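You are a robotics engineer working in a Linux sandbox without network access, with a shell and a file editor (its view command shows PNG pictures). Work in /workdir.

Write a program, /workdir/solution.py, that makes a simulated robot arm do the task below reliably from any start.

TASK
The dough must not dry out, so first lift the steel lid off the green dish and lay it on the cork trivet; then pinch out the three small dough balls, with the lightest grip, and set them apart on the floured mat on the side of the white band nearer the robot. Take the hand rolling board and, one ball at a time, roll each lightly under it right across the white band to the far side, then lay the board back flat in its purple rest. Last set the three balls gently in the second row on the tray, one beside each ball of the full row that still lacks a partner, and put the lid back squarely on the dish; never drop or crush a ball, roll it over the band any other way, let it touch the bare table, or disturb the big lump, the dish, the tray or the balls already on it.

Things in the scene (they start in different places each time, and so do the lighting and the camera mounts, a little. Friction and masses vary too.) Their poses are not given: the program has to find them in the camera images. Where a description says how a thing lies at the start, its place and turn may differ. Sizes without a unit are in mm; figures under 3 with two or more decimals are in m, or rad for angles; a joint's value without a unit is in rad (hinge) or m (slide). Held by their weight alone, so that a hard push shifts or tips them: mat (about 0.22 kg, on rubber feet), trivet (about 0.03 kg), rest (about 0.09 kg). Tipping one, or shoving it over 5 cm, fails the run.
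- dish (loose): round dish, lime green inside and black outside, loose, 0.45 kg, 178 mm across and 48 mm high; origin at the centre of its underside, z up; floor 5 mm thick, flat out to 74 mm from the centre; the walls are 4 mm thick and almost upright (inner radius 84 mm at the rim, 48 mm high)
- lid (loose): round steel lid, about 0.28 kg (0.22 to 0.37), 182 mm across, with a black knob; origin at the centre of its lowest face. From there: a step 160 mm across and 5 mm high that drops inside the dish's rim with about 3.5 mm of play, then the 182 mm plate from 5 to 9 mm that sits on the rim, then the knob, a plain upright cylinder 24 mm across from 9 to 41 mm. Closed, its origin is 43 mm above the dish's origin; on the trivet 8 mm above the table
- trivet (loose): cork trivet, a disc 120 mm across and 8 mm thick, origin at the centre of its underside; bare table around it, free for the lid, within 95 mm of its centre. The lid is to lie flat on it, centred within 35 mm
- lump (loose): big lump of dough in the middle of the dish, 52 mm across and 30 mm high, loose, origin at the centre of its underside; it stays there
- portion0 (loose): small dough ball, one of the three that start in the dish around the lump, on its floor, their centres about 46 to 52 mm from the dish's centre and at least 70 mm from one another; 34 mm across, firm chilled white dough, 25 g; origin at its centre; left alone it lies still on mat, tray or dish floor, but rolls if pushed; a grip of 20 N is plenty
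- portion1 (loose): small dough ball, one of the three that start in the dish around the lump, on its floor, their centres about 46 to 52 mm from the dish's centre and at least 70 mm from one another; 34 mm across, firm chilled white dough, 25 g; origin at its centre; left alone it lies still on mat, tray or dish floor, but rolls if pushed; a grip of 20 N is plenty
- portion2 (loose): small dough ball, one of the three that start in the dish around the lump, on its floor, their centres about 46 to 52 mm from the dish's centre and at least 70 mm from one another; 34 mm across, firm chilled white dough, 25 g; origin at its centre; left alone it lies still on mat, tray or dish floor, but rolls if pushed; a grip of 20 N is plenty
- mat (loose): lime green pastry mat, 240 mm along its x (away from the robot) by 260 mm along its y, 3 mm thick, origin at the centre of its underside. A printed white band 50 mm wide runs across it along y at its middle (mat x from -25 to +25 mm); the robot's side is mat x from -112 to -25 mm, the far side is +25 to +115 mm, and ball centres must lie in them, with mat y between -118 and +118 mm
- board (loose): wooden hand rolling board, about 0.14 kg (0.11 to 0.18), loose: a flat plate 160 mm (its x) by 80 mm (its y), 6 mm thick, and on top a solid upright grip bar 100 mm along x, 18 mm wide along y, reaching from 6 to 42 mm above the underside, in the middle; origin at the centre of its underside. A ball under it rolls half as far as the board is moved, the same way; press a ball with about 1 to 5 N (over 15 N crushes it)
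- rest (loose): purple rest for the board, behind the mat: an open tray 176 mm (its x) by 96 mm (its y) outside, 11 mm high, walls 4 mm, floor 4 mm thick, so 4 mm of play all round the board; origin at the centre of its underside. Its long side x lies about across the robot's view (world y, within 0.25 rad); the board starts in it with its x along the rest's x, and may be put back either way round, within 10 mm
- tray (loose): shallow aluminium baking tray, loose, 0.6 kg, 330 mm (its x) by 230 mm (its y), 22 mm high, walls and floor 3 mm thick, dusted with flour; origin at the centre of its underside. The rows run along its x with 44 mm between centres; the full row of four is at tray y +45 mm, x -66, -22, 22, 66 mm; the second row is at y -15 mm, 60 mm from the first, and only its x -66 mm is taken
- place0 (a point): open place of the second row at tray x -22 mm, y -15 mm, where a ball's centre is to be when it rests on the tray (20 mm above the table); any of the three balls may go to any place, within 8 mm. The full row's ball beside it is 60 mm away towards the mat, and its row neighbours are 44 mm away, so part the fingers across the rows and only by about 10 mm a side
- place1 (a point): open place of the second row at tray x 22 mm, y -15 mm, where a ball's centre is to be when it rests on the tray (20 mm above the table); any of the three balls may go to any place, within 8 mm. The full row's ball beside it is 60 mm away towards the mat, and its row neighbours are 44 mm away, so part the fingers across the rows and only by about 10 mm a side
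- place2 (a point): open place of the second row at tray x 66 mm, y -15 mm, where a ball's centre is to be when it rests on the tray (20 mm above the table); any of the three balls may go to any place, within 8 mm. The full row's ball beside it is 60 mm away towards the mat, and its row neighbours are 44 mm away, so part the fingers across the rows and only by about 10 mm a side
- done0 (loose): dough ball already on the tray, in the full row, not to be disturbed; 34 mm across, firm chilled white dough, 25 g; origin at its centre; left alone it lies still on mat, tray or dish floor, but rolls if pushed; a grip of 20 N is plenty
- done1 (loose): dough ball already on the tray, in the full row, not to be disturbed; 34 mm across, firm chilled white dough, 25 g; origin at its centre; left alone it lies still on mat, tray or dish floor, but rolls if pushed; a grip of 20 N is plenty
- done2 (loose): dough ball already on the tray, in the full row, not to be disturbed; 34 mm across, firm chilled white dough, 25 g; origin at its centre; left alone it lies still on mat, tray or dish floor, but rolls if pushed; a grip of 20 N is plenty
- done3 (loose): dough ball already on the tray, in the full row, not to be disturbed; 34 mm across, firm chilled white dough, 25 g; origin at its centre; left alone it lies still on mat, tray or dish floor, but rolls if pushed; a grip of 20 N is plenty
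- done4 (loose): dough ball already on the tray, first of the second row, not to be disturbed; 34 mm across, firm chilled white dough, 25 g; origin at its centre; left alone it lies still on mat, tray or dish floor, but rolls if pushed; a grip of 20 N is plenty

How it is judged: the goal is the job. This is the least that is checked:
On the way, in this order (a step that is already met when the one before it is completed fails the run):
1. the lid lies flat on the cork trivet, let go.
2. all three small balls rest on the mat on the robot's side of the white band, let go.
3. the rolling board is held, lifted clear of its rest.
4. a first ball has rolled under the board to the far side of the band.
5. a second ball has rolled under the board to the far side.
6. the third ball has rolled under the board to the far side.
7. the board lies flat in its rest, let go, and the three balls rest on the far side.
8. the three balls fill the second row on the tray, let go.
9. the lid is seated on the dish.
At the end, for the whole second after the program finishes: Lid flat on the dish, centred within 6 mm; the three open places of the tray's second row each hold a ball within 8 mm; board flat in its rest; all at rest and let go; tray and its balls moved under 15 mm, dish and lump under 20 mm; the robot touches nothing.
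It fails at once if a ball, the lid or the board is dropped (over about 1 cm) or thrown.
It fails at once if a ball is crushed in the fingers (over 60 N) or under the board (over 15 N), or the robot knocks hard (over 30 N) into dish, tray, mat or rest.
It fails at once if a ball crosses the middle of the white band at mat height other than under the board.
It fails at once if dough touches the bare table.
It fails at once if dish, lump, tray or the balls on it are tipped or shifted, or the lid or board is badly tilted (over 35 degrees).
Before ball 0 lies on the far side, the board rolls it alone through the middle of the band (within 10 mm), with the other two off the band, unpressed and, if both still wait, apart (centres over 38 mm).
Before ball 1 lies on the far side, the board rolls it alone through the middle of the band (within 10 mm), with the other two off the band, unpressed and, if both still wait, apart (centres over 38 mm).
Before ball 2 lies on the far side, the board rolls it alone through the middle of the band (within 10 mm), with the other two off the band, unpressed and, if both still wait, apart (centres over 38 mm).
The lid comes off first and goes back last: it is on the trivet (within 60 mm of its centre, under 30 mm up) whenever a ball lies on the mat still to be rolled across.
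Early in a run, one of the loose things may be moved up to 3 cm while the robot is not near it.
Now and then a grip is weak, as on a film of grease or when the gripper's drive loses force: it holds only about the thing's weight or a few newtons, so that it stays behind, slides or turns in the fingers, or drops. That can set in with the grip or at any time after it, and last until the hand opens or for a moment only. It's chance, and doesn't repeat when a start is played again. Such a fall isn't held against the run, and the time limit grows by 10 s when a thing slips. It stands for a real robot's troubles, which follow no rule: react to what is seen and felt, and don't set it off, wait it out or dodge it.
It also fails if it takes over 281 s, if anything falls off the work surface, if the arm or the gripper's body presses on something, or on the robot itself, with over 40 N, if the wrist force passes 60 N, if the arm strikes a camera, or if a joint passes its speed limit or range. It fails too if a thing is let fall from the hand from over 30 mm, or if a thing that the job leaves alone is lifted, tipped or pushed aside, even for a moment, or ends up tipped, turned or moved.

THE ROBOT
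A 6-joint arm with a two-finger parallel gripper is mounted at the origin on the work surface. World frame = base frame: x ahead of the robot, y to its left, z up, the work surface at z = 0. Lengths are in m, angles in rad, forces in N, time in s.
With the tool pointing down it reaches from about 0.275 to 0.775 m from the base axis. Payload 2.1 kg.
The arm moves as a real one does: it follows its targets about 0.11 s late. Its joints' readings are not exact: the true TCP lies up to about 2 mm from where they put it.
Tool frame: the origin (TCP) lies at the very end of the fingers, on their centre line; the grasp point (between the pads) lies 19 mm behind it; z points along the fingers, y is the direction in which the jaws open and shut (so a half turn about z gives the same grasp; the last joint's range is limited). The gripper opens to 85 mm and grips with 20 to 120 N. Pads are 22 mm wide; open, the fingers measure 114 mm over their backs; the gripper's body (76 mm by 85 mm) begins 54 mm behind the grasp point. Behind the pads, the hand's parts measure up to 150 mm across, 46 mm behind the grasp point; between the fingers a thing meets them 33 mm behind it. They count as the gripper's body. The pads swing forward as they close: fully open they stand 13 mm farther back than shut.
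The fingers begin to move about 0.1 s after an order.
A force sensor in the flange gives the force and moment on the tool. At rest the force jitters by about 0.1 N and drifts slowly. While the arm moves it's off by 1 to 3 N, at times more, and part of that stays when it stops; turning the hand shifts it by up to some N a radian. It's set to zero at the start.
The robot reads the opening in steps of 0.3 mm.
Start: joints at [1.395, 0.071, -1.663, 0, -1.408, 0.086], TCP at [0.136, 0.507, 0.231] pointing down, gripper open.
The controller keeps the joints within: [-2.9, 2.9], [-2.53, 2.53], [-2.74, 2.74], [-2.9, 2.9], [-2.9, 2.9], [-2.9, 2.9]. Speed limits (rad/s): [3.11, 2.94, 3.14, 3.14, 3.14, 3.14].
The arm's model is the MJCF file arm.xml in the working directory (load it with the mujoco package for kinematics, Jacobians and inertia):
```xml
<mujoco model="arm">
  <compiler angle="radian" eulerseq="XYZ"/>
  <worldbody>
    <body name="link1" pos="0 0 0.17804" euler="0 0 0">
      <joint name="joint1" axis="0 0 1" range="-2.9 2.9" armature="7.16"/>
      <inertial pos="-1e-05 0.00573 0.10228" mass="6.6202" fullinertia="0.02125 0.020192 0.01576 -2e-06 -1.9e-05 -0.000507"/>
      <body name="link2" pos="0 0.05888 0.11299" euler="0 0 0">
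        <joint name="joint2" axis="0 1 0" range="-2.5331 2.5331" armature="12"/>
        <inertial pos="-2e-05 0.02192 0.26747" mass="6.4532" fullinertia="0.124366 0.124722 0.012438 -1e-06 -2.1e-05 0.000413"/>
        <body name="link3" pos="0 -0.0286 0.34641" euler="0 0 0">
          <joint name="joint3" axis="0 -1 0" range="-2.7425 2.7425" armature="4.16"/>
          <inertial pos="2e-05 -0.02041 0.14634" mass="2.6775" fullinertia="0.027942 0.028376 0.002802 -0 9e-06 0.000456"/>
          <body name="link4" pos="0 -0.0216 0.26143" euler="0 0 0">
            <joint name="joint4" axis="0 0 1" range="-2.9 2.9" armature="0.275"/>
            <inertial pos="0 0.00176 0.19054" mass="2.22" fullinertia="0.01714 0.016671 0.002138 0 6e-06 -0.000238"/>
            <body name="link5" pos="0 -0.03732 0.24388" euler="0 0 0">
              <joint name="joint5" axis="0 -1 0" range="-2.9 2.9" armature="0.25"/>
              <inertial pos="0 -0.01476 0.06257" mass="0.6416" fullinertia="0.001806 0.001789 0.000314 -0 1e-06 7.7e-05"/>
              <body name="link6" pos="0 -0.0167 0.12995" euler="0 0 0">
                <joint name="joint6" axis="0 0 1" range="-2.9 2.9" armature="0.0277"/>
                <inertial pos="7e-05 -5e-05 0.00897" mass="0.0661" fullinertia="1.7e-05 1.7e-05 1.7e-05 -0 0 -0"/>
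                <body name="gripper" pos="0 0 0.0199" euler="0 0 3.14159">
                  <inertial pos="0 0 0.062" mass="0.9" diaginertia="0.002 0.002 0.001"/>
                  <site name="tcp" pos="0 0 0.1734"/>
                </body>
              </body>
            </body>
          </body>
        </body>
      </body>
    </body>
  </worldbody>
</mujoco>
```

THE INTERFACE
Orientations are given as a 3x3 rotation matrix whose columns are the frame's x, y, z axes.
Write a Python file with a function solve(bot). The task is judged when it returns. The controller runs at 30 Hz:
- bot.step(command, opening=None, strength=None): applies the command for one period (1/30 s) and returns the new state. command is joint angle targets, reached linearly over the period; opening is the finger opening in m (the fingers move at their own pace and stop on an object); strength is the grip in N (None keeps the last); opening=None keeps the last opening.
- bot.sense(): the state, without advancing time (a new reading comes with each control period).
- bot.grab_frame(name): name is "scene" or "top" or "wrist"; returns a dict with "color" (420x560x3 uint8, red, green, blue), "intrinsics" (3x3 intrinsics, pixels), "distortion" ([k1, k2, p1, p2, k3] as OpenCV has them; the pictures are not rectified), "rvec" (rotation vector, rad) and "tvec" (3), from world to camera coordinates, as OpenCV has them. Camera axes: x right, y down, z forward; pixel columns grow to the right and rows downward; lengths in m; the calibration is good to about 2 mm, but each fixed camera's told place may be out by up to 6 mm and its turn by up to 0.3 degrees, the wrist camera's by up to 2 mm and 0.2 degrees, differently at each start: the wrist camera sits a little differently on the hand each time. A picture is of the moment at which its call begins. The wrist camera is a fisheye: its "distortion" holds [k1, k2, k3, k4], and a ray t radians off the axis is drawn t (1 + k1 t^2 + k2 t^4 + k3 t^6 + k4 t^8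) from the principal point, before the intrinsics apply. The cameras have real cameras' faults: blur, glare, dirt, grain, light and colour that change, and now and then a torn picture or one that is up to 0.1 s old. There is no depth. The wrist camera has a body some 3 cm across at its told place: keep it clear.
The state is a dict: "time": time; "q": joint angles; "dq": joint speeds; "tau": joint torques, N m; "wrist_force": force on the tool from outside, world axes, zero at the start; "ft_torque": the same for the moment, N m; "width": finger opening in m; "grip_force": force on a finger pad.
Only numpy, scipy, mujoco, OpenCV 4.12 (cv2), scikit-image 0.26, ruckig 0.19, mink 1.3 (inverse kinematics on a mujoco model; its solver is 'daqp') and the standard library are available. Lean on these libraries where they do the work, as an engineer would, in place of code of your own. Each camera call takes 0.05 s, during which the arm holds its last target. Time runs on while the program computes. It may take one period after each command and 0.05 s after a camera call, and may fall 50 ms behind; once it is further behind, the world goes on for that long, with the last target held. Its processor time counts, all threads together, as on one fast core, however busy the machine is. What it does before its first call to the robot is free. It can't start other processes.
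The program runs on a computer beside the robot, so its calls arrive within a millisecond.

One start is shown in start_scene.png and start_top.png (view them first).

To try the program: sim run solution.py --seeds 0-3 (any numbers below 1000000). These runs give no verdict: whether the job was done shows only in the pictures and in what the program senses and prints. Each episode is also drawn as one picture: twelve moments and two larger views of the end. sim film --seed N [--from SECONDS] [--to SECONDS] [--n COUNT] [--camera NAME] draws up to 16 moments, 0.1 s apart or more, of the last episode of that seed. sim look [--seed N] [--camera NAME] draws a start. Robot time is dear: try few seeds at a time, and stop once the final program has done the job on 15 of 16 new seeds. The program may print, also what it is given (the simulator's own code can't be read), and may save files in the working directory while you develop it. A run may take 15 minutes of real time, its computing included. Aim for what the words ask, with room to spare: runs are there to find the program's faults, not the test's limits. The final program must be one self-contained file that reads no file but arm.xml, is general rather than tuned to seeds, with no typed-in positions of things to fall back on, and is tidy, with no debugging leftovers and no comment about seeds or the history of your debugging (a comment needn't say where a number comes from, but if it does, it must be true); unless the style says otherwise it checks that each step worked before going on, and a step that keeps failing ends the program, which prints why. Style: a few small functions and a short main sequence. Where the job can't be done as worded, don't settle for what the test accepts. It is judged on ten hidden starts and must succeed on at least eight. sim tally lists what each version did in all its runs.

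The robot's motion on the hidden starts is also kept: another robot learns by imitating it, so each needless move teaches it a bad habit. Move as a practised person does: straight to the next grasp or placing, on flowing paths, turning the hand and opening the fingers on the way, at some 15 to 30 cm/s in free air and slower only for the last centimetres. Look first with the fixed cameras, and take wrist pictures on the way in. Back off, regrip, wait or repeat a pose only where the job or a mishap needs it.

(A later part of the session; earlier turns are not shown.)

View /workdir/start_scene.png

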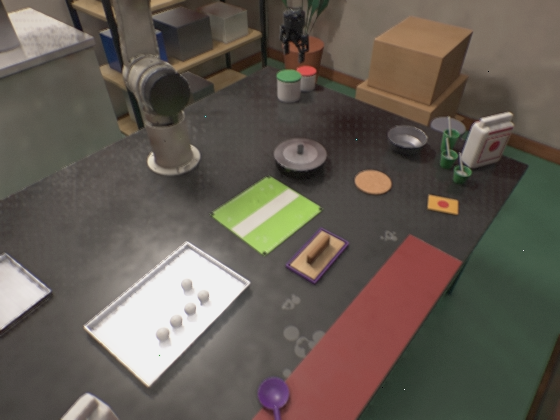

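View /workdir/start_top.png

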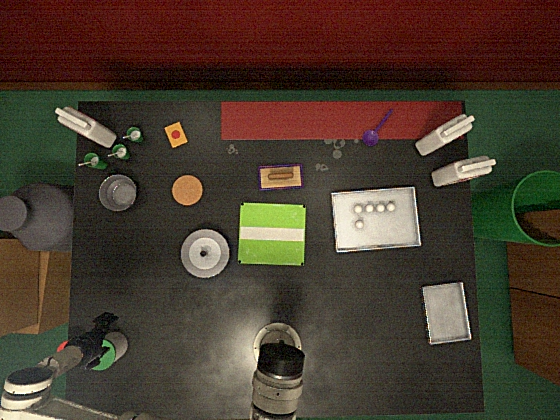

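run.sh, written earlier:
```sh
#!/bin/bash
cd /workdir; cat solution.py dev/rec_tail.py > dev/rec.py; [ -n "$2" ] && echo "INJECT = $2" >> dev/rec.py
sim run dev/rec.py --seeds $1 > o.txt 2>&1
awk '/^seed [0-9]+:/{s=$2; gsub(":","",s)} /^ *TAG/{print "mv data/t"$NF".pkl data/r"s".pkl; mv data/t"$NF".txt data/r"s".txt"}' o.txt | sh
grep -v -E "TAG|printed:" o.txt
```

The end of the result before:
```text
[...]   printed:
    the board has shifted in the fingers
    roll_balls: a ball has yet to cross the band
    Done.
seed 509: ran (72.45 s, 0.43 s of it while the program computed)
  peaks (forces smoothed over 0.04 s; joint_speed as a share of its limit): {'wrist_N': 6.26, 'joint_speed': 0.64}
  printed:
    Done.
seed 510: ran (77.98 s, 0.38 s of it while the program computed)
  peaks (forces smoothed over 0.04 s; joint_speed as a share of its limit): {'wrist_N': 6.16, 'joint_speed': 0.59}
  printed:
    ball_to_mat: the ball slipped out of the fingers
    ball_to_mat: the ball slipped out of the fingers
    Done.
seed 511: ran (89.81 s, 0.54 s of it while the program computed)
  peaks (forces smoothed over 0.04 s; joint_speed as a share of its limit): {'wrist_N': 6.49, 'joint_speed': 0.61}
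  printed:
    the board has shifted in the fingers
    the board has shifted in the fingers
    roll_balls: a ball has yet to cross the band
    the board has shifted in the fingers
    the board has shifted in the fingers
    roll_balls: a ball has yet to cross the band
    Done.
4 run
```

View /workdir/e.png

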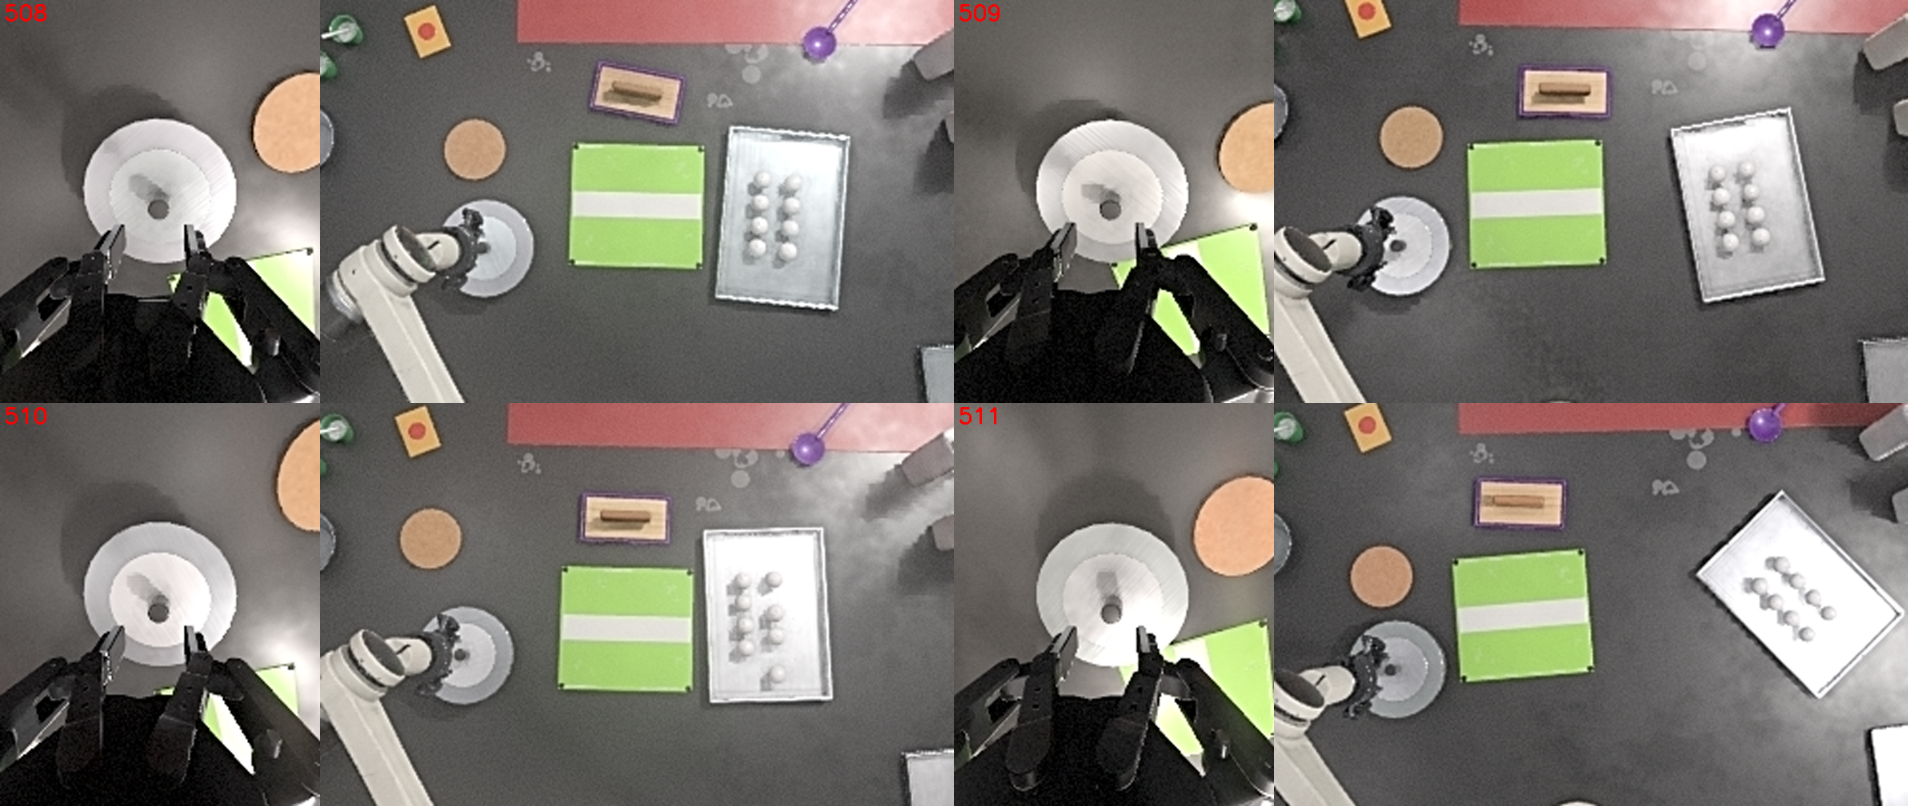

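```bash
cd /workdir && sim film --seed 510 --from 52 --to 70 --n 16 --camera wrist; cp $(ls -t pics/part_* | head -1) f510.png; dev/run.sh 510,511; head -5 data/r510.txt; grep -E "spot tray|TOUCH ball|CONFIRM ball" data/r510.txt | tail -22; echo; awk '$1>22 && $1<66 || $1+0==0' data/r511.txt | grep -v -E "spot (ball|tray|dish)" | head -70
```

View /workdir/f510.png

```text
picture: /workdir/pics/part_13_510.png
seed 510: ran (75.67 s, 0.87 s of it while the program computed)
  peaks (forces smoothed over 0.04 s; joint_speed as a share of its limit): {'wrist_N': 6.41, 'joint_speed': 0.59}
    ball_to_tray: the ball slipped out of the fingers [t=54.0]
    Done.
seed 511: ran (89.07 s, 0.95 s of it while the program computed)
  peaks (forces smoothed over 0.04 s; joint_speed as a share of its limit): {'wrist_N': 6.44, 'joint_speed': 0.61}
    the board has shifted in the fingers
    the board has shifted in the fingers
    roll_balls: a ball has yet to cross the band [t=34.6]
    the board has shifted in the fingers
    the board has shifted in the fingers
    roll_balls: a ball has yet to cross the band [t=41.4]
    Done.
seed 510 drawn, picture: /workdir/pics/film_85_510.png
seed 511 drawn, picture: /workdir/pics/film_85_511.png
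2 run
    0.20 search 447-36j yaw 0.00 z 0.000 score 0.91
    0.20 search 479-311j yaw 0.10 z 0.000 score 0.95
    0.20 search 395+270j yaw 0.00 z 0.043 score 0.75
    0.20 search 670-25j yaw 1.57 z 0.004 score 0.81
    0.20 search 625+340j yaw 0.00 z 0.000 score 0.77
   11.54 TOUCH ball gap 0.4 offset -0.7+0.0j 11.0
   11.74 CONFIRM ball 1.2
   17.34 TOUCH ball gap 0.5 offset -2.0+0.0j 11.0
   17.54 CONFIRM ball 1.4
   23.18 TOUCH ball gap 0.4 offset 0.7+0.0j 11.0
   23.38 CONFIRM ball 1.1
   48.92 spot tray    470.9 -304.2 yaw  0.017 off 10.6 dz   0.0 q 0.66 d 0.19 hyaw 0.11  
   49.34 spot tray    485.7 -304.5 yaw  0.028 off  8.9 dz   0.0 q 0.77 d 0.09 hyaw 0.10  
   49.56 spot tray    486.3 -304.1 yaw  0.023 off  0.7 dz   0.0 q 0.90 d 0.06 hyaw 0.10  
   50.84 TOUCH ball gap -0.4 offset -1.2+0.0j 11.0
   51.04 CONFIRM ball 1.2
   57.81 spot tray    484.0 -304.4 yaw  0.027 off  2.3 dz   0.0 q 0.80 d 0.19 hyaw 0.02  
   58.19 spot tray    485.6 -303.9 yaw  0.031 off  1.7 dz   0.0 q 0.74 d 0.12 hyaw 0.02  
   59.64 TOUCH ball gap -0.6 offset -0.9+0.0j 11.0
   59.84 CONFIRM ball 1.1
   63.94 spot tray    484.0 -303.7 yaw  0.031 off  1.6 dz   0.0 q 0.82 d 0.21 hyaw 0.03  
   64.33 spot tray    485.1 -303.1 yaw  0.032 off  1.3 dz   0.0 q 0.82 d 0.15 hyaw 0.03  
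   65.81 TOUCH ball gap -0.7 offset -1.9+0.0j 11.0
   66.01 CONFIRM ball 1.3

   22.46 spot rest    672.5   97.2 yaw  1.526 off  3.3 dz  -0.0 q 0.53 d 0.22 hyaw 2.29  
   22.46 spot board   675.0   96.9 yaw  1.485 off  1.9 dz   0.0 q 0.73 d 0.23 hyaw 2.29  
   22.84 spot rest    676.7   96.6 yaw  1.494 off  4.2 dz   0.0 q 1.00 d 0.11 hyaw 1.85  
   22.84 spot board   676.4   97.5 yaw  1.478 off  1.6 dz   0.0 q 0.94 d 0.11 hyaw 1.85  
   23.79 spot board   676.6   98.9 yaw  1.492 off  1.4 dz  -0.0 q 0.94 d 0.08 hyaw 1.48  
   24.18 spot rest    676.6   97.4 yaw  1.508 off  0.8 dz  -0.0 q 1.00 d 0.08 hyaw 1.48  
   24.18 spot board   676.5   98.9 yaw  1.486 off  0.2 dz  -0.0 q 1.00 d 0.08 hyaw 1.48  
   24.18 spot board   676.3   98.4 yaw  1.486 off  0.5 dz  -2.1 q 1.00 d 0.08 hyaw 1.48 free 
   24.18 GRASP board w 17.2 yaw 1.48
   25.36 spot board   541.5   64.6 yaw  0.881 off  0.7 dz  -1.9 q 0.89 d 0.08 hyaw 0.87 free 
   25.74 spot board   420.5   35.0 yaw  0.414 off 17.5 dz -12.7 q 0.51 d 0.10 hyaw 0.40 free 
   27.09 TOUCH board gap 0.3 offset 1.3+0.2j -11.0
   30.73 spot board   531.0   41.6 yaw  0.054 off  3.5 dz -12.4 q 0.93 d 0.08 hyaw 0.04 free 
   31.11 spot board   432.1   73.1 yaw  0.054 off  3.4 dz -12.6 q 0.92 d 0.08 hyaw 0.04 free 
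the board has shifted in the fingers
   32.16 spot board   468.4   97.1 yaw  0.579 off  0.6 dz  -2.2 q 0.83 d 0.08 hyaw 0.57 free 
   32.58 spot board   600.2   94.9 yaw  1.140 off  5.4 dz  -4.5 q 0.80 d 0.08 hyaw 1.13 free 
   32.79 spot board   651.5   96.0 yaw  1.374 off  2.9 dz   9.1 q 1.00 d 0.08 hyaw 1.37 free 
   33.01 spot board   675.9   95.8 yaw  1.487 off  3.0 dz   9.0 q 1.00 d 0.08 hyaw 1.48 free 
the board has shifted in the fingers
   34.36 TOUCH board gap 0.9 offset 1.5+0.3j -10.3
   34.56 spot rest    676.6   97.3 yaw  1.508 off  0.1 dz   0.0 q 1.00 d 0.08 hyaw 1.50  
   34.56 spot board   676.6   97.3 yaw  1.511 off  0.1 dz  -0.0 q 1.00 d 0.08 hyaw 1.50  
   34.56 CONFIRM board 0.1
roll_balls: a ball has yet to cross the band [t=34.6]
   35.01 spot rest    676.6   97.5 yaw  1.509 off  0.2 dz   0.0 q 1.00 d 0.08 hyaw 1.50  
   35.01 spot board   676.7   97.3 yaw  1.513 off  0.1 dz  -0.0 q 0.91 d 0.08 hyaw 1.50  
   35.23 spot rest    676.6   97.8 yaw  1.508 off  0.2 dz   0.0 q 0.94 d 0.08 hyaw 1.51  
   35.23 spot board   676.7   97.5 yaw  1.512 off  0.1 dz  -0.0 q 1.00 d 0.08 hyaw 1.51  
   36.04 spot board   676.7   97.5 yaw  1.511 off  0.1 dz  -0.0 q 0.94 d 0.08 hyaw 1.51  
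   36.42 spot rest    676.5   97.4 yaw  1.507 off  0.4 dz   0.0 q 1.00 d 0.08 hyaw 1.51  
   36.42 spot board   676.6   97.3 yaw  1.515 off  0.2 dz  -0.0 q 1.00 d 0.08 hyaw 1.51  
   36.42 spot board   676.4   96.9 yaw  1.515 off  0.4 dz  -1.6 q 1.00 d 0.08 hyaw 1.51 free 
   36.42 GRASP board w 17.2 yaw 1.51
   37.58 spot board   546.2   96.1 yaw  0.930 off  0.7 dz  -1.5 q 0.91 d 0.08 hyaw 0.92 free 
   37.99 spot board   427.4   99.3 yaw  0.399 off  3.7 dz -12.2 q 0.91 d 0.08 hyaw 0.40 free 
   38.21 spot board   375.9   99.8 yaw  0.163 off  3.7 dz -12.1 q 0.94 d 0.08 hyaw 0.17 free 
the board has shifted in the fingers
   39.12 spot board   480.8   97.1 yaw  0.636 off  0.3 dz  -2.0 q 0.89 d 0.08 hyaw 0.64 free 
   39.54 spot board   600.0   96.0 yaw  1.152 off  3.5 dz   7.8 q 0.83 d 0.08 hyaw 1.15 free 
   39.76 spot board   653.2   96.7 yaw  1.387 off  3.1 dz   9.6 q 1.00 d 0.08 hyaw 1.39 free 
the board has shifted in the fingers
   41.21 TOUCH board gap 0.6 offset 0.0+0.4j -10.3
   41.41 spot rest    676.6   97.4 yaw  1.508 off  0.0 dz   0.0 q 1.00 d 0.08 hyaw 1.51  
   41.41 spot board   676.7   97.2 yaw  1.510 off  0.3 dz  -0.0 q 1.00 d 0.08 hyaw 1.51  
   41.41 CONFIRM board 0.3
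roll_balls: a ball has yet to cross the band [t=41.4]
   41.86 spot rest    676.6   97.6 yaw  1.508 off  0.3 dz   0.0 q 1.00 d 0.08 hyaw 1.51  
   41.86 spot board   676.8   97.2 yaw  1.512 off  0.1 dz  -0.0 q 0.91 d 0.08 hyaw 1.51  
   42.08 spot rest    676.7   97.8 yaw  1.510 off  0.2 dz   0.0 q 0.95 d 0.08 hyaw 1.51  
   42.08 spot board   676.9   97.4 yaw  1.512 off  0.2 dz  -0.0 q 1.00 d 0.08 hyaw 1.51  
   42.89 spot board   676.7   97.3 yaw  1.508 off  0.2 dz  -0.0 q 0.94 d 0.08 hyaw 1.51  
   43.27 spot rest    676.5   97.4 yaw  1.508 off  0.5 dz   0.0 q 1.00 d 0.08 hyaw 1.51  
   43.27 spot board   676.7   97.3 yaw  1.514 off  0.2 dz  -0.0 q 1.00 d 0.08 hyaw 1.51  
   43.27 spot board   676.5   96.9 yaw  1.514 off  0.4 dz  -1.6 q 1.00 d 0.08 hyaw 1.51 free 
   43.27 GRASP board w 17.2 yaw 1.51
   44.42 spot board   558.0   96.2 yaw  0.981 off  0.6 dz  -1.6 q 0.90 d 0.08 hyaw 0.98 free 
   44.84 spot board   447.9   99.3 yaw  0.493 off  3.7 dz -12.4 q 0.85 d 0.08 hyaw 0.49 free 
   45.06 spot board   385.4   96.1 yaw  0.207 off  0.8 dz  -2.1 q 1.00 d 0.08 hyaw 0.20 free 
   46.34 TOUCH board gap -0.1 offset -0.2+0.1j -11.0
   50.01 spot board   528.4  114.7 yaw  0.050 off  0.6 dz  -1.5 q 0.88 d 0.08 hyaw 0.05 free 
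   50.39 spot board   428.7  144.1 yaw  0.050 off  0.5 dz  -3.6 q 0.86 d 0.08 hyaw 0.05 free 
   51.81 TOUCH board gap -0.1 offset -0.2+0.1j -11.0
   55.67 spot board   594.8  152.6 yaw  0.506 off  0.4 dz  -0.9 q 1.00 d 0.08 hyaw 0.50 free 
   56.06 spot board   640.8  121.4 yaw  1.064 off  0.3 dz  -0.6 q 0.95 d 0.08 hyaw 1.07 free 
   57.67 TOUCH board gap -0.1 offset -0.2+0.1j -11.0
   57.88 spot rest    676.6   97.3 yaw  1.509 off  0.1 dz   0.0 q 1.00 d 0.08 hyaw 1.51  
   57.88 spot board   676.5   97.4 yaw  1.506 off  0.0 dz  -0.0 q 1.00 d 0.08 hyaw 1.51  
   57.88 CONFIRM board 0.0
   60.08 GRASP ball w 32.4 yaw 0.73
```

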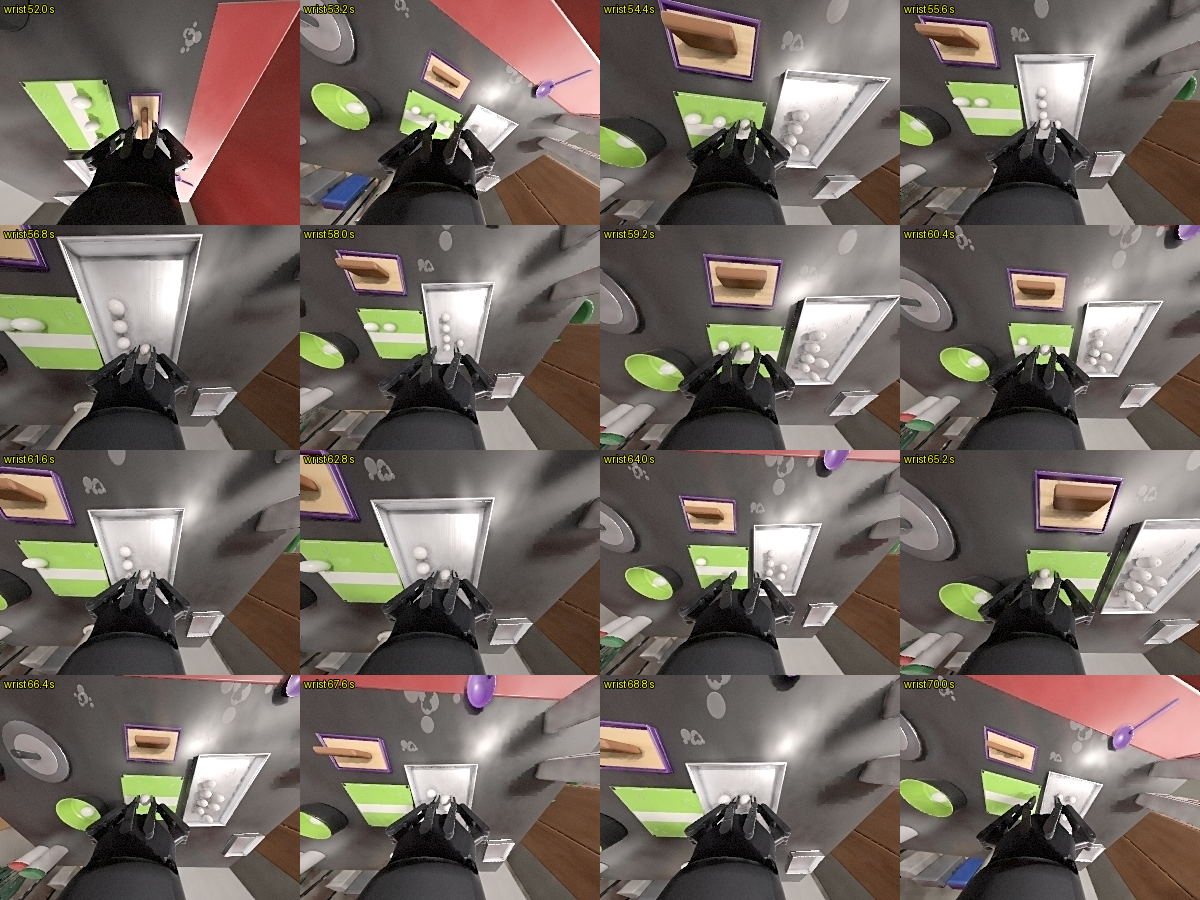

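```bash
cd /workdir && cat > dev/t16.py <<'EOF'
from lib import *
def draw(v,shape,pose,col,im):
    for e in shape:
        p,_=v.outline(e,pose); P=np.stack([p.real,p.imag,np.full(p.shape,pose.z+e.z)],-1).reshape(-1,1,3)
        for u in v.model.projectPoints(P,v.rvec,v.tvec,*v.lens)[0][:,0]: cv2.circle(im,(int(u[0]*2+1),int(u[1]*2+1)),1,col,-1)
out=[]
for r,t,shape,poses,crop in (('511',30.73,BOARD,[(531+41.6j,.054,-.0124)],1),('511',37.99,BOARD,[(427.4+99.3j,.399,-.0122)],1),('511',25.74,BOARD,[],1),
    ('510',48.92,TRAY,[(470.9-304.2j,.017,None),(486-304j,.025,None)],0),('510',49.34,TRAY+ROWS,[(486-304j,.025,None)],0),('510',49.56,TRAY+ROWS,[(486-304j,.025,None)],0)):
    vs,st=load(r); v=min((v for v in vs if v[1]=='wrist'),key=lambda v:abs(v[0]-t))[2]
    im=cv2.resize(np.uint8(v.image[:,:,::-1]),None,fx=2,fy=2,interpolation=cv2.INTER_CUBIC)
    for (xy,yaw,dz),c in zip(poses,((0,0,255),(255,0,0))): draw(v,shape,Pose(xy/1e3,yaw,0 if dz is None else v.hand.z-.011+dz),c,im)
    out.append(im[170:650,260:860] if crop else im[100:580,300:900])
cv2.imwrite('m.png',np.vstack([np.hstack(out[:3]),np.hstack(out[3:])]))
EOF
python3 dev/t16.py
```

View /workdir/m.png

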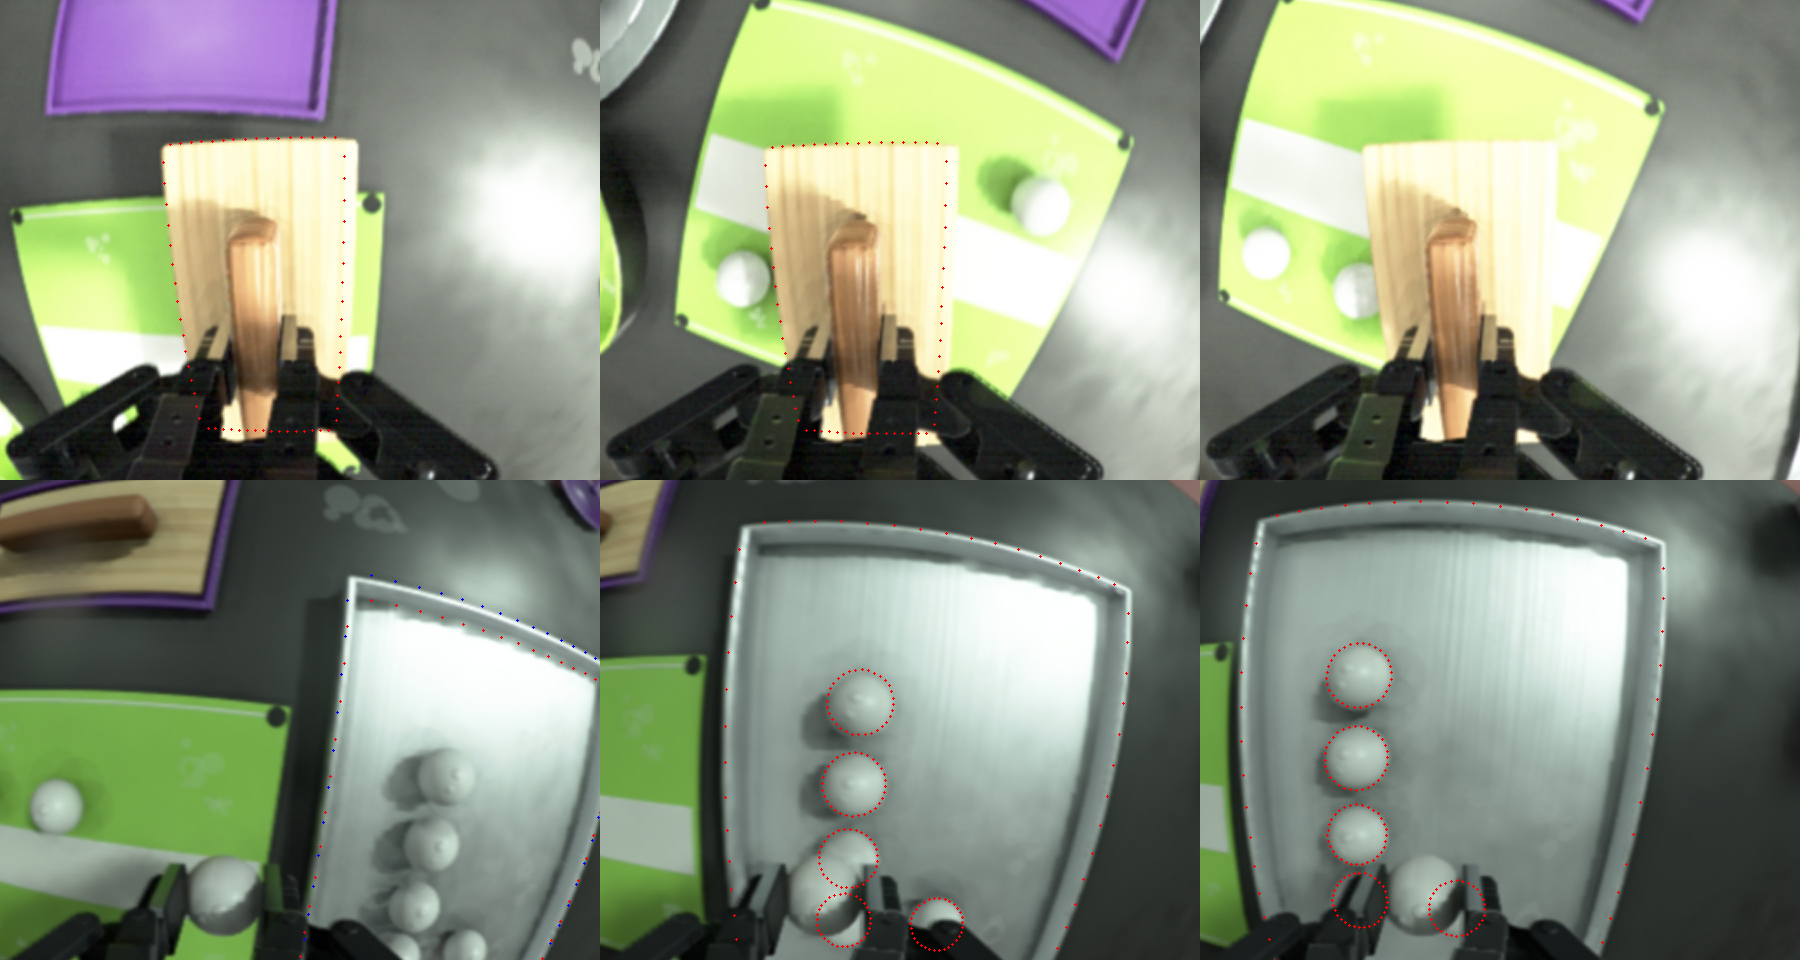

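```bash
cd /workdir && cat > dev/t17.py <<'EOF'
from lib import *
rows=lambda n:[ring(BALL_R,BALL_ON_TRAY,GREY,False,n)._replace(ball=c) for c in ROWED]
shapes={'rim':TRAY,'r12':TRAY+rows(12),'r32':TRAY+ROWS}
for r in sys.argv[1:]:
    vs,st=load(r); L=[l.split() for l in open(f'data/r{r}.txt')]
    X=[x for x in L if x[1:3]==['spot','tray'] and float(x[0])<vs[-1][0]]
    G=[x for x in X if float(x[12])>.7]
    if not G: continue
    true=Pose(complex(*np.median([[float(x[3]),float(x[4])] for x in G],0))/1e3,np.median([float(x[6]) for x in G]),0)
    print('==',r)
    for name,sh in shapes.items():
        th=Thing('tray',sh,true); out=[]; T=[]
        for x in X[:8]:
            v=min((v for v in vs if v[1]=='wrist'),key=lambda v:abs(v[0]-float(x[0])))[2]; res=[]
            for d in (0,-.018,.018,.018j,-.018j,.03+.02j,-.035):
                t=time.process_time(); p,s=th.spot(v,Pose(within(true,d),true.yaw+.03*(d!=0),0),.055); T.append(time.process_time()-t); res.append((abs(p.xy-true.xy)*1e3,s))
            res=np.array(res); bad=(res[:,0]>6)&(res[:,1]>FAINT)
            out.append(f'{res[0,0]:3.1f}/{np.median(res[:,1]):.2f}'+(f'!{bad.sum()}({res[bad,1].max():.2f})' if bad.any() else ''))
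        print(f'  {name} {max(T)*1e3:3.0f}ms',' '.join(out))
EOF
python3 dev/t17.py 510 511 400 401 402 306 202 100 101 103 14 15 2 3 4 5 6 7 8 9 10 11
```

```text
== 510
  rim  18ms 19.1/0.76!7(0.80) 0.5/0.69!6(0.71) 1.0/0.82!4(0.82) 1.3/0.73!4(0.73) 0.4/0.56!4(0.56) 1.3/0.81 0.9/0.82
  r12  54ms 1.4/0.68 0.9/0.64!1(0.46) 1.8/0.61 1.8/0.68 0.6/0.44 2.0/0.72 0.8/0.60
  r32  77ms 1.6/0.72 0.9/0.32 1.7/0.63 1.9/0.69 0.6/0.48!4(0.48) 2.4/0.76 0.9/0.45
== 511
  rim  21ms 0.6/0.95!2(0.48) 1.0/0.95 0.2/0.92 0.3/0.92 1.7/0.97 0.5/0.94
  r12  52ms 0.4/0.61 1.1/0.76 0.2/0.29 0.5/0.67 1.7/0.50 0.4/0.49
  r32  63ms 0.4/0.38 1.1/0.60 59.8/0.29 0.6/0.33 1.7/0.18 0.4/0.19
== 400
  rim  21ms 4.4/0.34 0.4/0.91 1.9/0.69 0.4/1.00 1.2/0.84 1.3/0.97
  r12  54ms 4.4/0.18 0.4/0.52 1.9/0.35 0.2/0.76 1.1/0.46 1.2/0.60
  r32  60ms 4.4/0.06 0.5/0.36 1.9/0.20 1.0/0.59 1.0/0.18 0.7/0.24
== 401
  rim  27ms 3.6/0.70 0.8/0.94 3.8/0.63!5(0.63) 0.8/0.98!1(0.59) 0.9/0.81 1.3/1.00!1(0.87)
  r12  62ms 3.4/0.59 0.6/0.62 3.5/0.39 0.6/0.41 0.6/0.58 1.4/0.67
  r32  63ms 3.4/0.58 2.8/0.27 2.8/0.24 2.8/0.51 0.1/0.27 1.7/0.38
== 402
  rim  22ms 0.6/0.87 1.6/0.93!1(0.86) 0.6/0.89 1.0/0.92 1.4/0.89 0.8/0.92
  r12  56ms 0.2/0.72 1.9/0.86 0.5/0.68 1.6/0.43!1(0.49) 1.4/0.66 0.8/0.59
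  r32  74ms 0.5/0.66 2.2/0.32 1.0/0.60 1.9/0.32 1.7/0.59 1.0/0.38
== 306
  rim  19ms 0.4/0.77 1.3/0.88 0.9/0.89 0.6/0.87 1.4/0.88 0.6/0.86
  r12  58ms 0.9/0.67 1.4/0.44!1(0.58) 0.9/0.59 0.7/0.69 1.6/0.65 0.6/0.48!6(0.49)
  r32  61ms 1.6/0.69 1.6/0.35 1.7/0.58 0.8/0.35 2.3/0.51 0.5/0.27
== 202
  rim  27ms 0.5/0.84 1.3/0.93 0.8/0.82 0.5/0.84!1(0.84) 1.1/0.81 0.7/0.83
  r12  58ms 0.7/0.74 2.0/0.64 0.5/0.74 1.2/0.65 1.3/0.68 0.8/0.50
  r32  60ms 1.0/0.77 2.3/0.58 0.7/0.70 1.5/0.37 1.8/0.67 1.3/0.30
== 100
  rim  24ms 0.8/0.88 0.9/0.89!1(0.90) 0.9/0.92 0.4/0.85 0.9/0.86 0.9/0.90
  r12  56ms 0.5/0.76 1.1/0.72 1.1/0.80 1.0/0.71 1.8/0.84 1.0/0.64
  r32  61ms 0.9/0.73 0.9/0.68 1.5/0.82 1.0/0.65 2.2/0.81 1.2/0.47
== 101
  rim  18ms 0.5/0.94 0.5/0.91 0.6/0.92 1.0/0.95!1(0.88) 0.5/0.90 1.3/0.95
  r12  62ms 0.2/0.66 1.1/0.69 0.4/0.57 1.5/0.75 1.5/0.59 1.3/0.73
  r32  60ms 0.8/0.68 1.5/0.58 1.6/0.65 1.7/0.31 2.5/0.61 1.5/0.35
== 103
  rim  19ms 4.0/0.19 1.0/0.94 0.1/0.97 2.7/0.69 0.0/0.97 1.5/0.88 0.9/0.97!1(0.90)
  r12  55ms 4.0/0.10 1.1/0.54 0.3/0.77 2.7/0.36 0.4/0.82 1.5/0.46 0.6/0.72
  r32  62ms 4.0/0.05 1.3/0.40 0.9/0.75 2.7/0.20 1.0/0.74 1.5/0.22 0.3/0.69!1(0.66)
== 14
  rim  22ms 0.3/0.88 0.7/0.77!6(0.79) 0.5/0.90 0.7/0.95!3(0.84) 0.6/0.90 0.8/0.92!1(0.87)
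  r12  70ms 0.3/0.86 1.1/0.84 0.5/0.88 1.2/0.95 0.7/0.85 1.2/0.75
  r32  79ms 0.4/0.88 1.0/0.87 0.7/0.87 1.2/0.83 1.0/0.86 1.4/0.61
== 15
  rim  21ms 0.7/0.90 1.1/0.85!1(0.72) 0.6/0.93 0.6/0.84 1.3/0.93!1(0.90) 0.7/0.81
  r12  53ms 0.5/0.75 1.7/0.70 1.2/0.79 1.2/0.70 1.5/0.74 0.8/0.52!1(0.52)
  r32  60ms 1.1/0.75 1.7/0.71 1.7/0.76 1.5/0.60 1.8/0.70 1.0/0.20
== 2
  rim  16ms 0.1/0.88 1.1/0.93 0.5/0.88 0.8/0.89 0.7/0.93 0.8/0.91
  r12  60ms 0.8/0.74 1.6/0.72 1.2/0.76 1.1/0.69 0.9/0.71 0.6/0.57!2(0.51)
  r32  61ms 1.0/0.70 2.2/0.69 1.3/0.70 1.5/0.34 1.7/0.65 0.5/0.24
== 3
  rim  26ms 0.2/0.92!1(0.91) 1.0/0.95 0.6/0.97 0.6/0.92 1.4/0.97!1(0.79) 0.9/0.91 1.2/0.86!6(0.86) 1.5/0.92!6(0.92)
  r12  70ms 0.8/0.71 1.1/0.71 0.8/0.71 1.2/0.71 1.8/0.61 0.9/0.53 1.3/0.56 1.5/0.55!2(0.48)
  r32  65ms 1.1/0.63 1.2/0.61 1.5/0.52 1.9/0.47 2.2/0.42 0.8/0.30 1.2/0.26 2.8/0.27
== 4
  rim  23ms 0.4/0.92 1.1/0.95!1(0.86) 0.1/0.88 1.0/0.95 0.3/0.89 0.9/0.93
  r12  54ms 0.6/0.77 1.3/0.60!6(0.62) 0.7/0.79 1.2/0.82 0.9/0.75 1.2/0.76
  r32  61ms 0.9/0.73 1.4/0.41!1(0.52) 1.0/0.72!1(0.60) 1.2/0.65!1(0.47) 1.4/0.68!1(0.57) 1.6/0.27
== 5
  rim  22ms 0.5/0.84 1.1/0.93 0.8/0.90 0.7/0.90 0.6/0.89 0.6/0.87
  r12  59ms 0.1/0.64 1.5/0.70 0.4/0.61 0.9/0.74 0.7/0.67 0.7/0.65
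  r32  64ms 0.3/0.57 2.0/0.36 0.6/0.56 1.2/0.62 1.0/0.59 0.7/0.52
== 6
  rim  20ms 0.4/0.88 0.2/0.88 0.8/0.89 1.0/0.85 0.8/0.86 0.8/0.85
  r12  57ms 0.1/0.68 0.7/0.47!3(0.59) 0.4/0.67 1.2/0.65 0.8/0.67 0.7/0.62
  r32  61ms 1.1/0.67 0.8/0.36 1.4/0.69 0.8/0.29 2.2/0.64!1(0.50) 0.7/0.44
== 7
  rim  18ms 0.1/0.90 0.9/0.90!6(0.90) 0.1/0.89 1.2/0.93!1(0.89) 0.3/0.94 1.3/0.89!3(0.83)
  r12  65ms 0.7/0.82 1.7/0.63!6(0.69) 1.0/0.72 1.6/0.64!4(0.64) 0.7/0.70 1.4/0.63
  r32  70ms 1.4/0.85 1.7/0.41 1.4/0.70 1.6/0.35 1.4/0.69 1.7/0.50
== 8
  rim  23ms 0.6/0.72 0.0/1.00 2.2/0.72 0.4/0.98 1.6/0.78 0.7/0.82
  r12  66ms 1.1/0.44!1(0.47) 1.9/0.46!3(0.46) 1.3/0.67 2.1/0.40!1(0.47) 1.6/0.77 1.4/0.44!1(0.46)
  r32  64ms 1.1/0.29 2.0/0.39 1.4/0.37 2.2/0.32 1.5/0.35 1.7/0.32
== 9
  rim  21ms 0.6/0.73 0.9/0.86 0.1/0.78 1.0/0.91 1.8/0.90 1.1/0.91
  r12  58ms 0.5/0.58 0.7/0.65 0.8/0.63 0.5/0.66 1.8/0.46 1.2/0.50
  r32  61ms 0.5/0.67 0.9/0.64 0.7/0.75 0.8/0.67!1(0.60) 1.8/0.26 1.2/0.30
```

```bash
cd /workdir && cat > dev/t18.py <<'EOF'
from lib import *
RIDGE=TRAY+[box(.324,.224,.022,-GREY)]
FLOOR=TRAY+[box(.324,.224,.003,GREY)._replace(signed=False)]
def plain(sh): return lambda v,g: Thing('t',sh,g).spot(v,g,.055)
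def v1(sh,cell,fit=TRAY):
    def f(v,g):
        p,_=search(sh,[v],g,.055,.1,cell); return refine(fit,v,p,1.2*cell)
    return f
def two(first,reach=.027,cell=.003):
    def f(v,g):
        p,s=first(v,g); q,sc=search(ROWS,[v],p,reach,0,cell)
        return refine(TRAY,v,q,.004) if abs(q.xy-p.xy)>.007 and sc>.25 else (p,s)
    return f
M={'rim':plain(TRAY),'ridge':plain(RIDGE),'floor':plain(FLOOR),'both':plain(RIDGE+FLOOR[1:]),'v1':v1(TRAY+ROWS,.005),'v1ridge':v1(RIDGE+ROWS,.004),'sridge':v1(RIDGE,.003),'two':two(plain(TRAY))}
tot={k:[0,0,0,0] for k in M}
for r in sys.argv[1:]:
    vs,st=load(r); L=[l.split() for l in open(f'data/r{r}.txt')]
    X=[x for x in L if x[1:3]==['spot','tray'] and float(x[0])<vs[-1][0]]
    G=[x for x in X if float(x[12])>.7]
    if not G: continue
    true=Pose(complex(*np.median([[float(x[3]),float(x[4])] for x in G],0))/1e3,np.median([float(x[6]) for x in G]),0)
    line=[]
    for name,f in M.items():
        res=[]
        for x in X[:6]:
            v=min((v for v in vs if v[1]=='wrist'),key=lambda v:abs(v[0]-float(x[0])))[2]
            for d in (0,-.018,.018,.018j,-.018j,.025+.02j):
                t=time.process_time(); p,s=f(v,Pose(within(true,d),true.yaw+.03*(d!=0),0)); res.append((abs(p.xy-true.xy)*1e3,s,time.process_time()-t))
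        res=np.array(res); bad=((res[:,0]>6)&(res[:,1]>FAINT)).sum(); none=(res[:,1]<=FAINT).sum()
        line.append(f'{name} {bad}/{none}'); T=tot[name]; T[0]+=bad; T[1]+=none; T[2]+=len(res); T[3]=max(T[3],res[:,2].max())
    print(r,' | '.join(line),flush=True)
print(tot)
EOF
python3 dev/t18.py 510 511 400 401 402 306 202 100 101 103 14 15 2 3 4 5 6 7 8 9
```

```text
510 rim 21/0 | ridge 8/9 | floor 23/2 | both 4/8 | v1 4/6 | v1ridge 1/1 | sridge 0/0 | two 9/0
511 rim 2/1 | ridge 15/12 | floor 15/5 | both 5/6 | v1 9/19 | v1ridge 10/20 | sridge 16/10 | two 1/12
400 rim 0/6 | ridge 13/10 | floor 3/12 | both 2/16 | v1 5/13 | v1ridge 6/20 | sridge 2/24 | two 0/6
401 rim 6/0 | ridge 1/3 | floor 15/10 | both 4/3 | v1 5/9 | v1ridge 0/2 | sridge 0/0 | two 6/1
402 rim 1/0 | ridge 14/13 | floor 16/2 | both 8/0 | v1 10/2 | v1ridge 7/9 | sridge 13/6 | two 6/1
306 rim 0/0 | ridge 8/12 | floor 11/4 | both 17/0 | v1 7/11 | v1ridge 2/18 | sridge 5/0 | two 0/0
202 rim 1/0 | ridge 14/6 | floor 19/0 | both 2/6 | v1 6/1 | v1ridge 6/14 | sridge 14/2 | two 1/0
100 rim 1/0 | ridge 9/3 | floor 9/5 | both 3/1 | v1 3/0 | v1ridge 6/1 | sridge 3/0 | two 2/0
101 rim 1/0 | ridge 4/2 | floor 19/0 | both 9/8 | v1 2/2 | v1ridge 1/0 | sridge 0/0 | two 2/12
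103 rim 0/6 | ridge 18/9 | floor 5/6 | both 2/7 | v1 0/15 | v1ridge 5/17 | sridge 12/8 | two 6/12
14 rim 8/0 | ridge 14/7 | floor 19/2 | both 4/3 | v1 0/0 | v1ridge 0/0 | sridge 0/0 | two 0/0
15 rim 2/0 | ridge 13/5 | floor 4/0 | both 2/1 | v1 0/11 | v1ridge 2/8 | sridge 19/0 | two 1/6
2 rim 0/0 | ridge 9/10 | floor 16/1 | both 8/0 | v1 2/8 | v1ridge 1/20 | sridge 0/0 | two 0/0
3 rim 2/0 | ridge 11/13 | floor 11/4 | both 7/0 | v1 5/2 | v1ridge 7/14 | sridge 0/0 | two 2/6
4 rim 1/0 | ridge 12/18 | floor 8/0 | both 3/4 | v1 15/1 | v1ridge 29/4 | sridge 1/1 | two 20/4
5 rim 0/0 | ridge 4/16 | floor 17/7 | both 3/10 | v1 4/0 | v1ridge 7/9 | sridge 2/0 | two 7/11
6 rim 0/0 | ridge 9/4 | floor 9/3 | both 4/9 | v1 10/2 | v1ridge 23/2 | sridge 4/0 | two 6/0
7 rim 8/0 | ridge 14/3 | floor 16/3 | both 4/2 | v1 5/9 | v1ridge 5/3 | sridge 0/0 | two 16/1
8 rim 0/0 | ridge 0/0 | floor 3/1 | both 6/10 | v1 24/1 | v1ridge 35/1 | sridge 1/0 | two 24/0
9 rim 0/0 | ridge 3/5 | floor 13/8 | both 1/12 | v1 4/6 | v1ridge 0/12 | sridge 3/7 | two 0/0
{'rim': [np.int64(54), np.int64(13), 720, np.float64(0.025846258999999705)], 'ridge': [np.int64(193), np.int64(160), 720, np.float64(0.044357055000006085)], 'floor': [np.int64(251), np.int64(75), 720, np.float64(0.05081871799998794)], 'both': [np.int64(98), np.int64(106), 720, np.float64(0.057788950999999145)], 'v1': [np.int64(120), np.int64(118), 720, np.float64(0.059520930999998)], 'v1ridge': [np.int64(153), np.int64(175), 720, np.float64(0.11687505100000806)], 'sridge': [np.int64(95), np.int64(58), 720, np.float64(0.10620075600000689)], 'two': [np.int64(109), np.int64(72), 720, np.float64(0.04212313299998982)]}
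```

```bash
cd /workdir && cat > dev/t19.py <<'EOF'
from lib import *
for r in sys.argv[1:]:
    vs,st=load(r); L=[l.split() for l in open(f'data/r{r}.txt')]
    def med(name,q):
        G=[x for x in L if x[1:3]==['spot',name] and float(x[12])>q]
        return G and Pose(complex(*np.median([[float(x[3]),float(x[4])] for x in G],0))/1e3,np.median([float(x[6]) for x in G]),0)
    tray,mat=med('tray',.7),med('mat',.7)
    if not tray: continue
    tops=[i for i,v in enumerate(vs) if v[1]=='top'][:2]; tb=Table([vs[tops[0]][2],vs[tops[0]+1][2]]); out=[f'survey {abs(tb.tray.pose.xy-tray.xy)*1e3:4.1f}']
    for i in tops:
        E=[]
        for v in (vs[i][2],vs[i+1][2]):
            t0=time.process_time(); m,sm=tb.mat.spot(v,mat,.03); t,s=tb.tray.spot(v,tb.tray.pose,.05); dt=time.process_time()-t0
            e=seen_from(tray,t.xy+mat.xy-m.xy)*1e3; E.append(e); out.append(f'{e.real:5.1f},{e.imag:5.1f} ({sm:.1f} {s:.1f} {dt*1e3:2.0f}ms)')
        out.append(f'avg {abs(np.mean(E)):4.1f} |')
    print(f'{r:4s}',' '.join(out))
EOF
python3 dev/t19.py 510 511 400 401 402 306 202 100 101 103 14 15 2 3 4 5 6 7 8 9 10 11 13
```

```text
510  survey  9.0  -0.7,  0.8 (0.9 1.0  9ms)  -2.8,  5.2 (1.0 1.0  8ms) avg  3.5 |  -0.4,  1.7 (0.9 1.0  8ms)  -2.8,  5.2 (1.0 1.0  7ms) avg  3.8 |
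511  survey  8.7   7.0,  5.9 (1.0 0.9  9ms)   0.5,  1.2 (1.0 1.0  8ms) avg  5.2 |   7.0,  5.8 (1.0 0.9  8ms)   0.4,  1.1 (1.0 1.0  8ms) avg  5.1 |
400  survey  0.8   0.6, -1.2 (1.0 1.0  9ms)  -0.7, -2.2 (1.0 1.0  8ms) avg  1.7 |   0.8, -1.1 (1.0 1.0  7ms)  -0.5, -2.0 (1.0 1.0  7ms) avg  1.6 |
401  survey  7.6  -1.9,  0.1 (1.0 1.0  9ms)  -6.5,  0.7 (1.0 1.0  7ms) avg  4.2 |  -2.0,  0.3 (1.0 1.0  8ms)  -6.5,  0.7 (1.0 1.0  8ms) avg  4.3 |
402  survey  4.9  -1.0, -0.8 (1.0 1.0 10ms)  -0.8,  0.8 (0.9 1.0 19ms) avg  0.9 |  -0.6, -0.8 (1.0 1.0  9ms)  -0.6,  0.4 (1.0 1.0 24ms) avg  0.6 |
306  survey  5.9   0.4,  1.2 (1.0 1.0  8ms)   0.6,  3.5 (1.0 1.0  8ms) avg  2.4 |   0.4,  1.2 (1.0 1.0  8ms)   0.6,  3.6 (1.0 1.0  8ms) avg  2.4 |
202  survey  7.4 -18.9, 18.7 (1.0 1.0 27ms) -19.0, 23.7 (1.0 1.0 27ms) avg 28.4 |   1.8, -1.7 (1.0 1.0  8ms)   1.0,  3.2 (1.0 1.0  8ms) avg  1.6 |
100  survey  9.3 -19.5,  5.6 (1.0 1.0 31ms) -23.1,  5.4 (0.9 1.0 39ms) avg 22.0 |   0.3, -2.9 (1.0 1.0  9ms)  -3.5, -1.9 (1.0 1.0 20ms) avg  2.9 |
101  survey  6.0   2.3,  1.5 (0.9 1.0 10ms)   3.0,  3.3 (1.0 1.0  9ms) avg  3.6 |   2.6,  1.5 (1.0 1.0  9ms)   3.0,  3.2 (1.0 1.0  9ms) avg  3.7 |
103  survey  5.4 -25.5,  8.3 (0.9 1.0 11ms) -27.8,  6.4 (1.0 0.9 42ms) avg 27.7 |  -2.5, -2.8 (0.9 1.0  9ms)  -4.7, -5.2 (1.0 0.9 20ms) avg  5.4 |
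14   survey  2.7 -14.1,  2.3 (1.0 1.0  7ms) -12.6,  1.7 (0.9 0.9  7ms) avg 13.5 |   1.0, -0.6 (1.0 1.0 10ms)   1.1, -0.9 (1.0 0.9  8ms) avg  1.3 |
15   survey  1.4  -0.6, -1.0 (1.0 1.0  9ms)  -1.3,  0.8 (1.0 1.0  8ms) avg  0.9 |  -0.7, -1.0 (1.0 1.0  8ms)  -1.2,  0.9 (1.0 1.0  8ms) avg  0.9 |
2    survey  4.8  15.8, 23.2 (1.0 1.0 29ms)  16.9, 23.5 (1.0 1.0 34ms) avg 28.5 |   1.2, -1.9 (1.0 1.0 10ms)   2.4, -1.2 (1.0 1.0 10ms) avg  2.4 |
3    survey  4.3  -0.5, -1.3 (0.9 1.0 11ms)   2.0,  3.0 (1.0 1.0  8ms) avg  1.2 |   0.3, -0.3 (1.0 1.0  9ms)   2.0,  3.2 (1.0 1.0  9ms) avg  1.9 |
4    survey  3.6  -1.9,  1.0 (0.9 1.0  9ms)  -0.5, -1.0 (0.9 0.9  7ms) avg  1.2 |  -1.8, -0.2 (0.9 1.0  8ms)  -0.4, -1.3 (1.0 1.0  8ms) avg  1.3 |
5    survey 11.4  -0.9,  0.6 (0.9 1.0 10ms)   0.4,  0.6 (1.0 1.0 10ms) avg  0.7 |  -0.4,  0.1 (1.0 0.9  9ms)   0.3,  0.9 (1.0 1.0 11ms) avg  0.5 |
6    survey 18.8  -0.5, -2.6 (1.0 1.0 22ms)  20.9, -0.4 (1.0 0.7 22ms) avg 10.3 |  -0.4, -2.5 (1.0 1.0 21ms)  21.1, -0.2 (1.0 0.7 22ms) avg 10.4 |
7    survey  8.0  24.3,  5.0 (1.0 1.0 22ms)  22.4,  5.6 (1.0 1.0 27ms) avg 23.9 |   1.1, -1.0 (1.0 1.0  8ms)  -1.2, -0.2 (1.0 1.0  8ms) avg  0.6 |
8    survey  4.3   0.1,  1.8 (1.0 1.0  9ms)   3.3,  6.8 (1.0 1.0 26ms) avg  4.6 |   0.1,  1.8 (1.0 1.0  8ms)   3.3,  6.8 (1.0 1.0 26ms) avg  4.6 |
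9    survey  8.4   0.9, -0.7 (0.8 1.0 25ms)   1.4, -1.4 (1.0 1.0  9ms) avg  1.5 |   0.8, -1.8 (0.8 1.0 29ms)   1.5, -2.0 (1.0 1.0  9ms) avg  2.2 |
13   survey  4.1  16.2,-18.0 (1.0 1.0 27ms)  15.1,-16.2 (1.0 1.0 29ms) avg 23.2 |   0.1,  0.9 (1.0 1.0  8ms)  -1.2,  2.7 (1.0 1.0  7ms) avg  1.9 |
```

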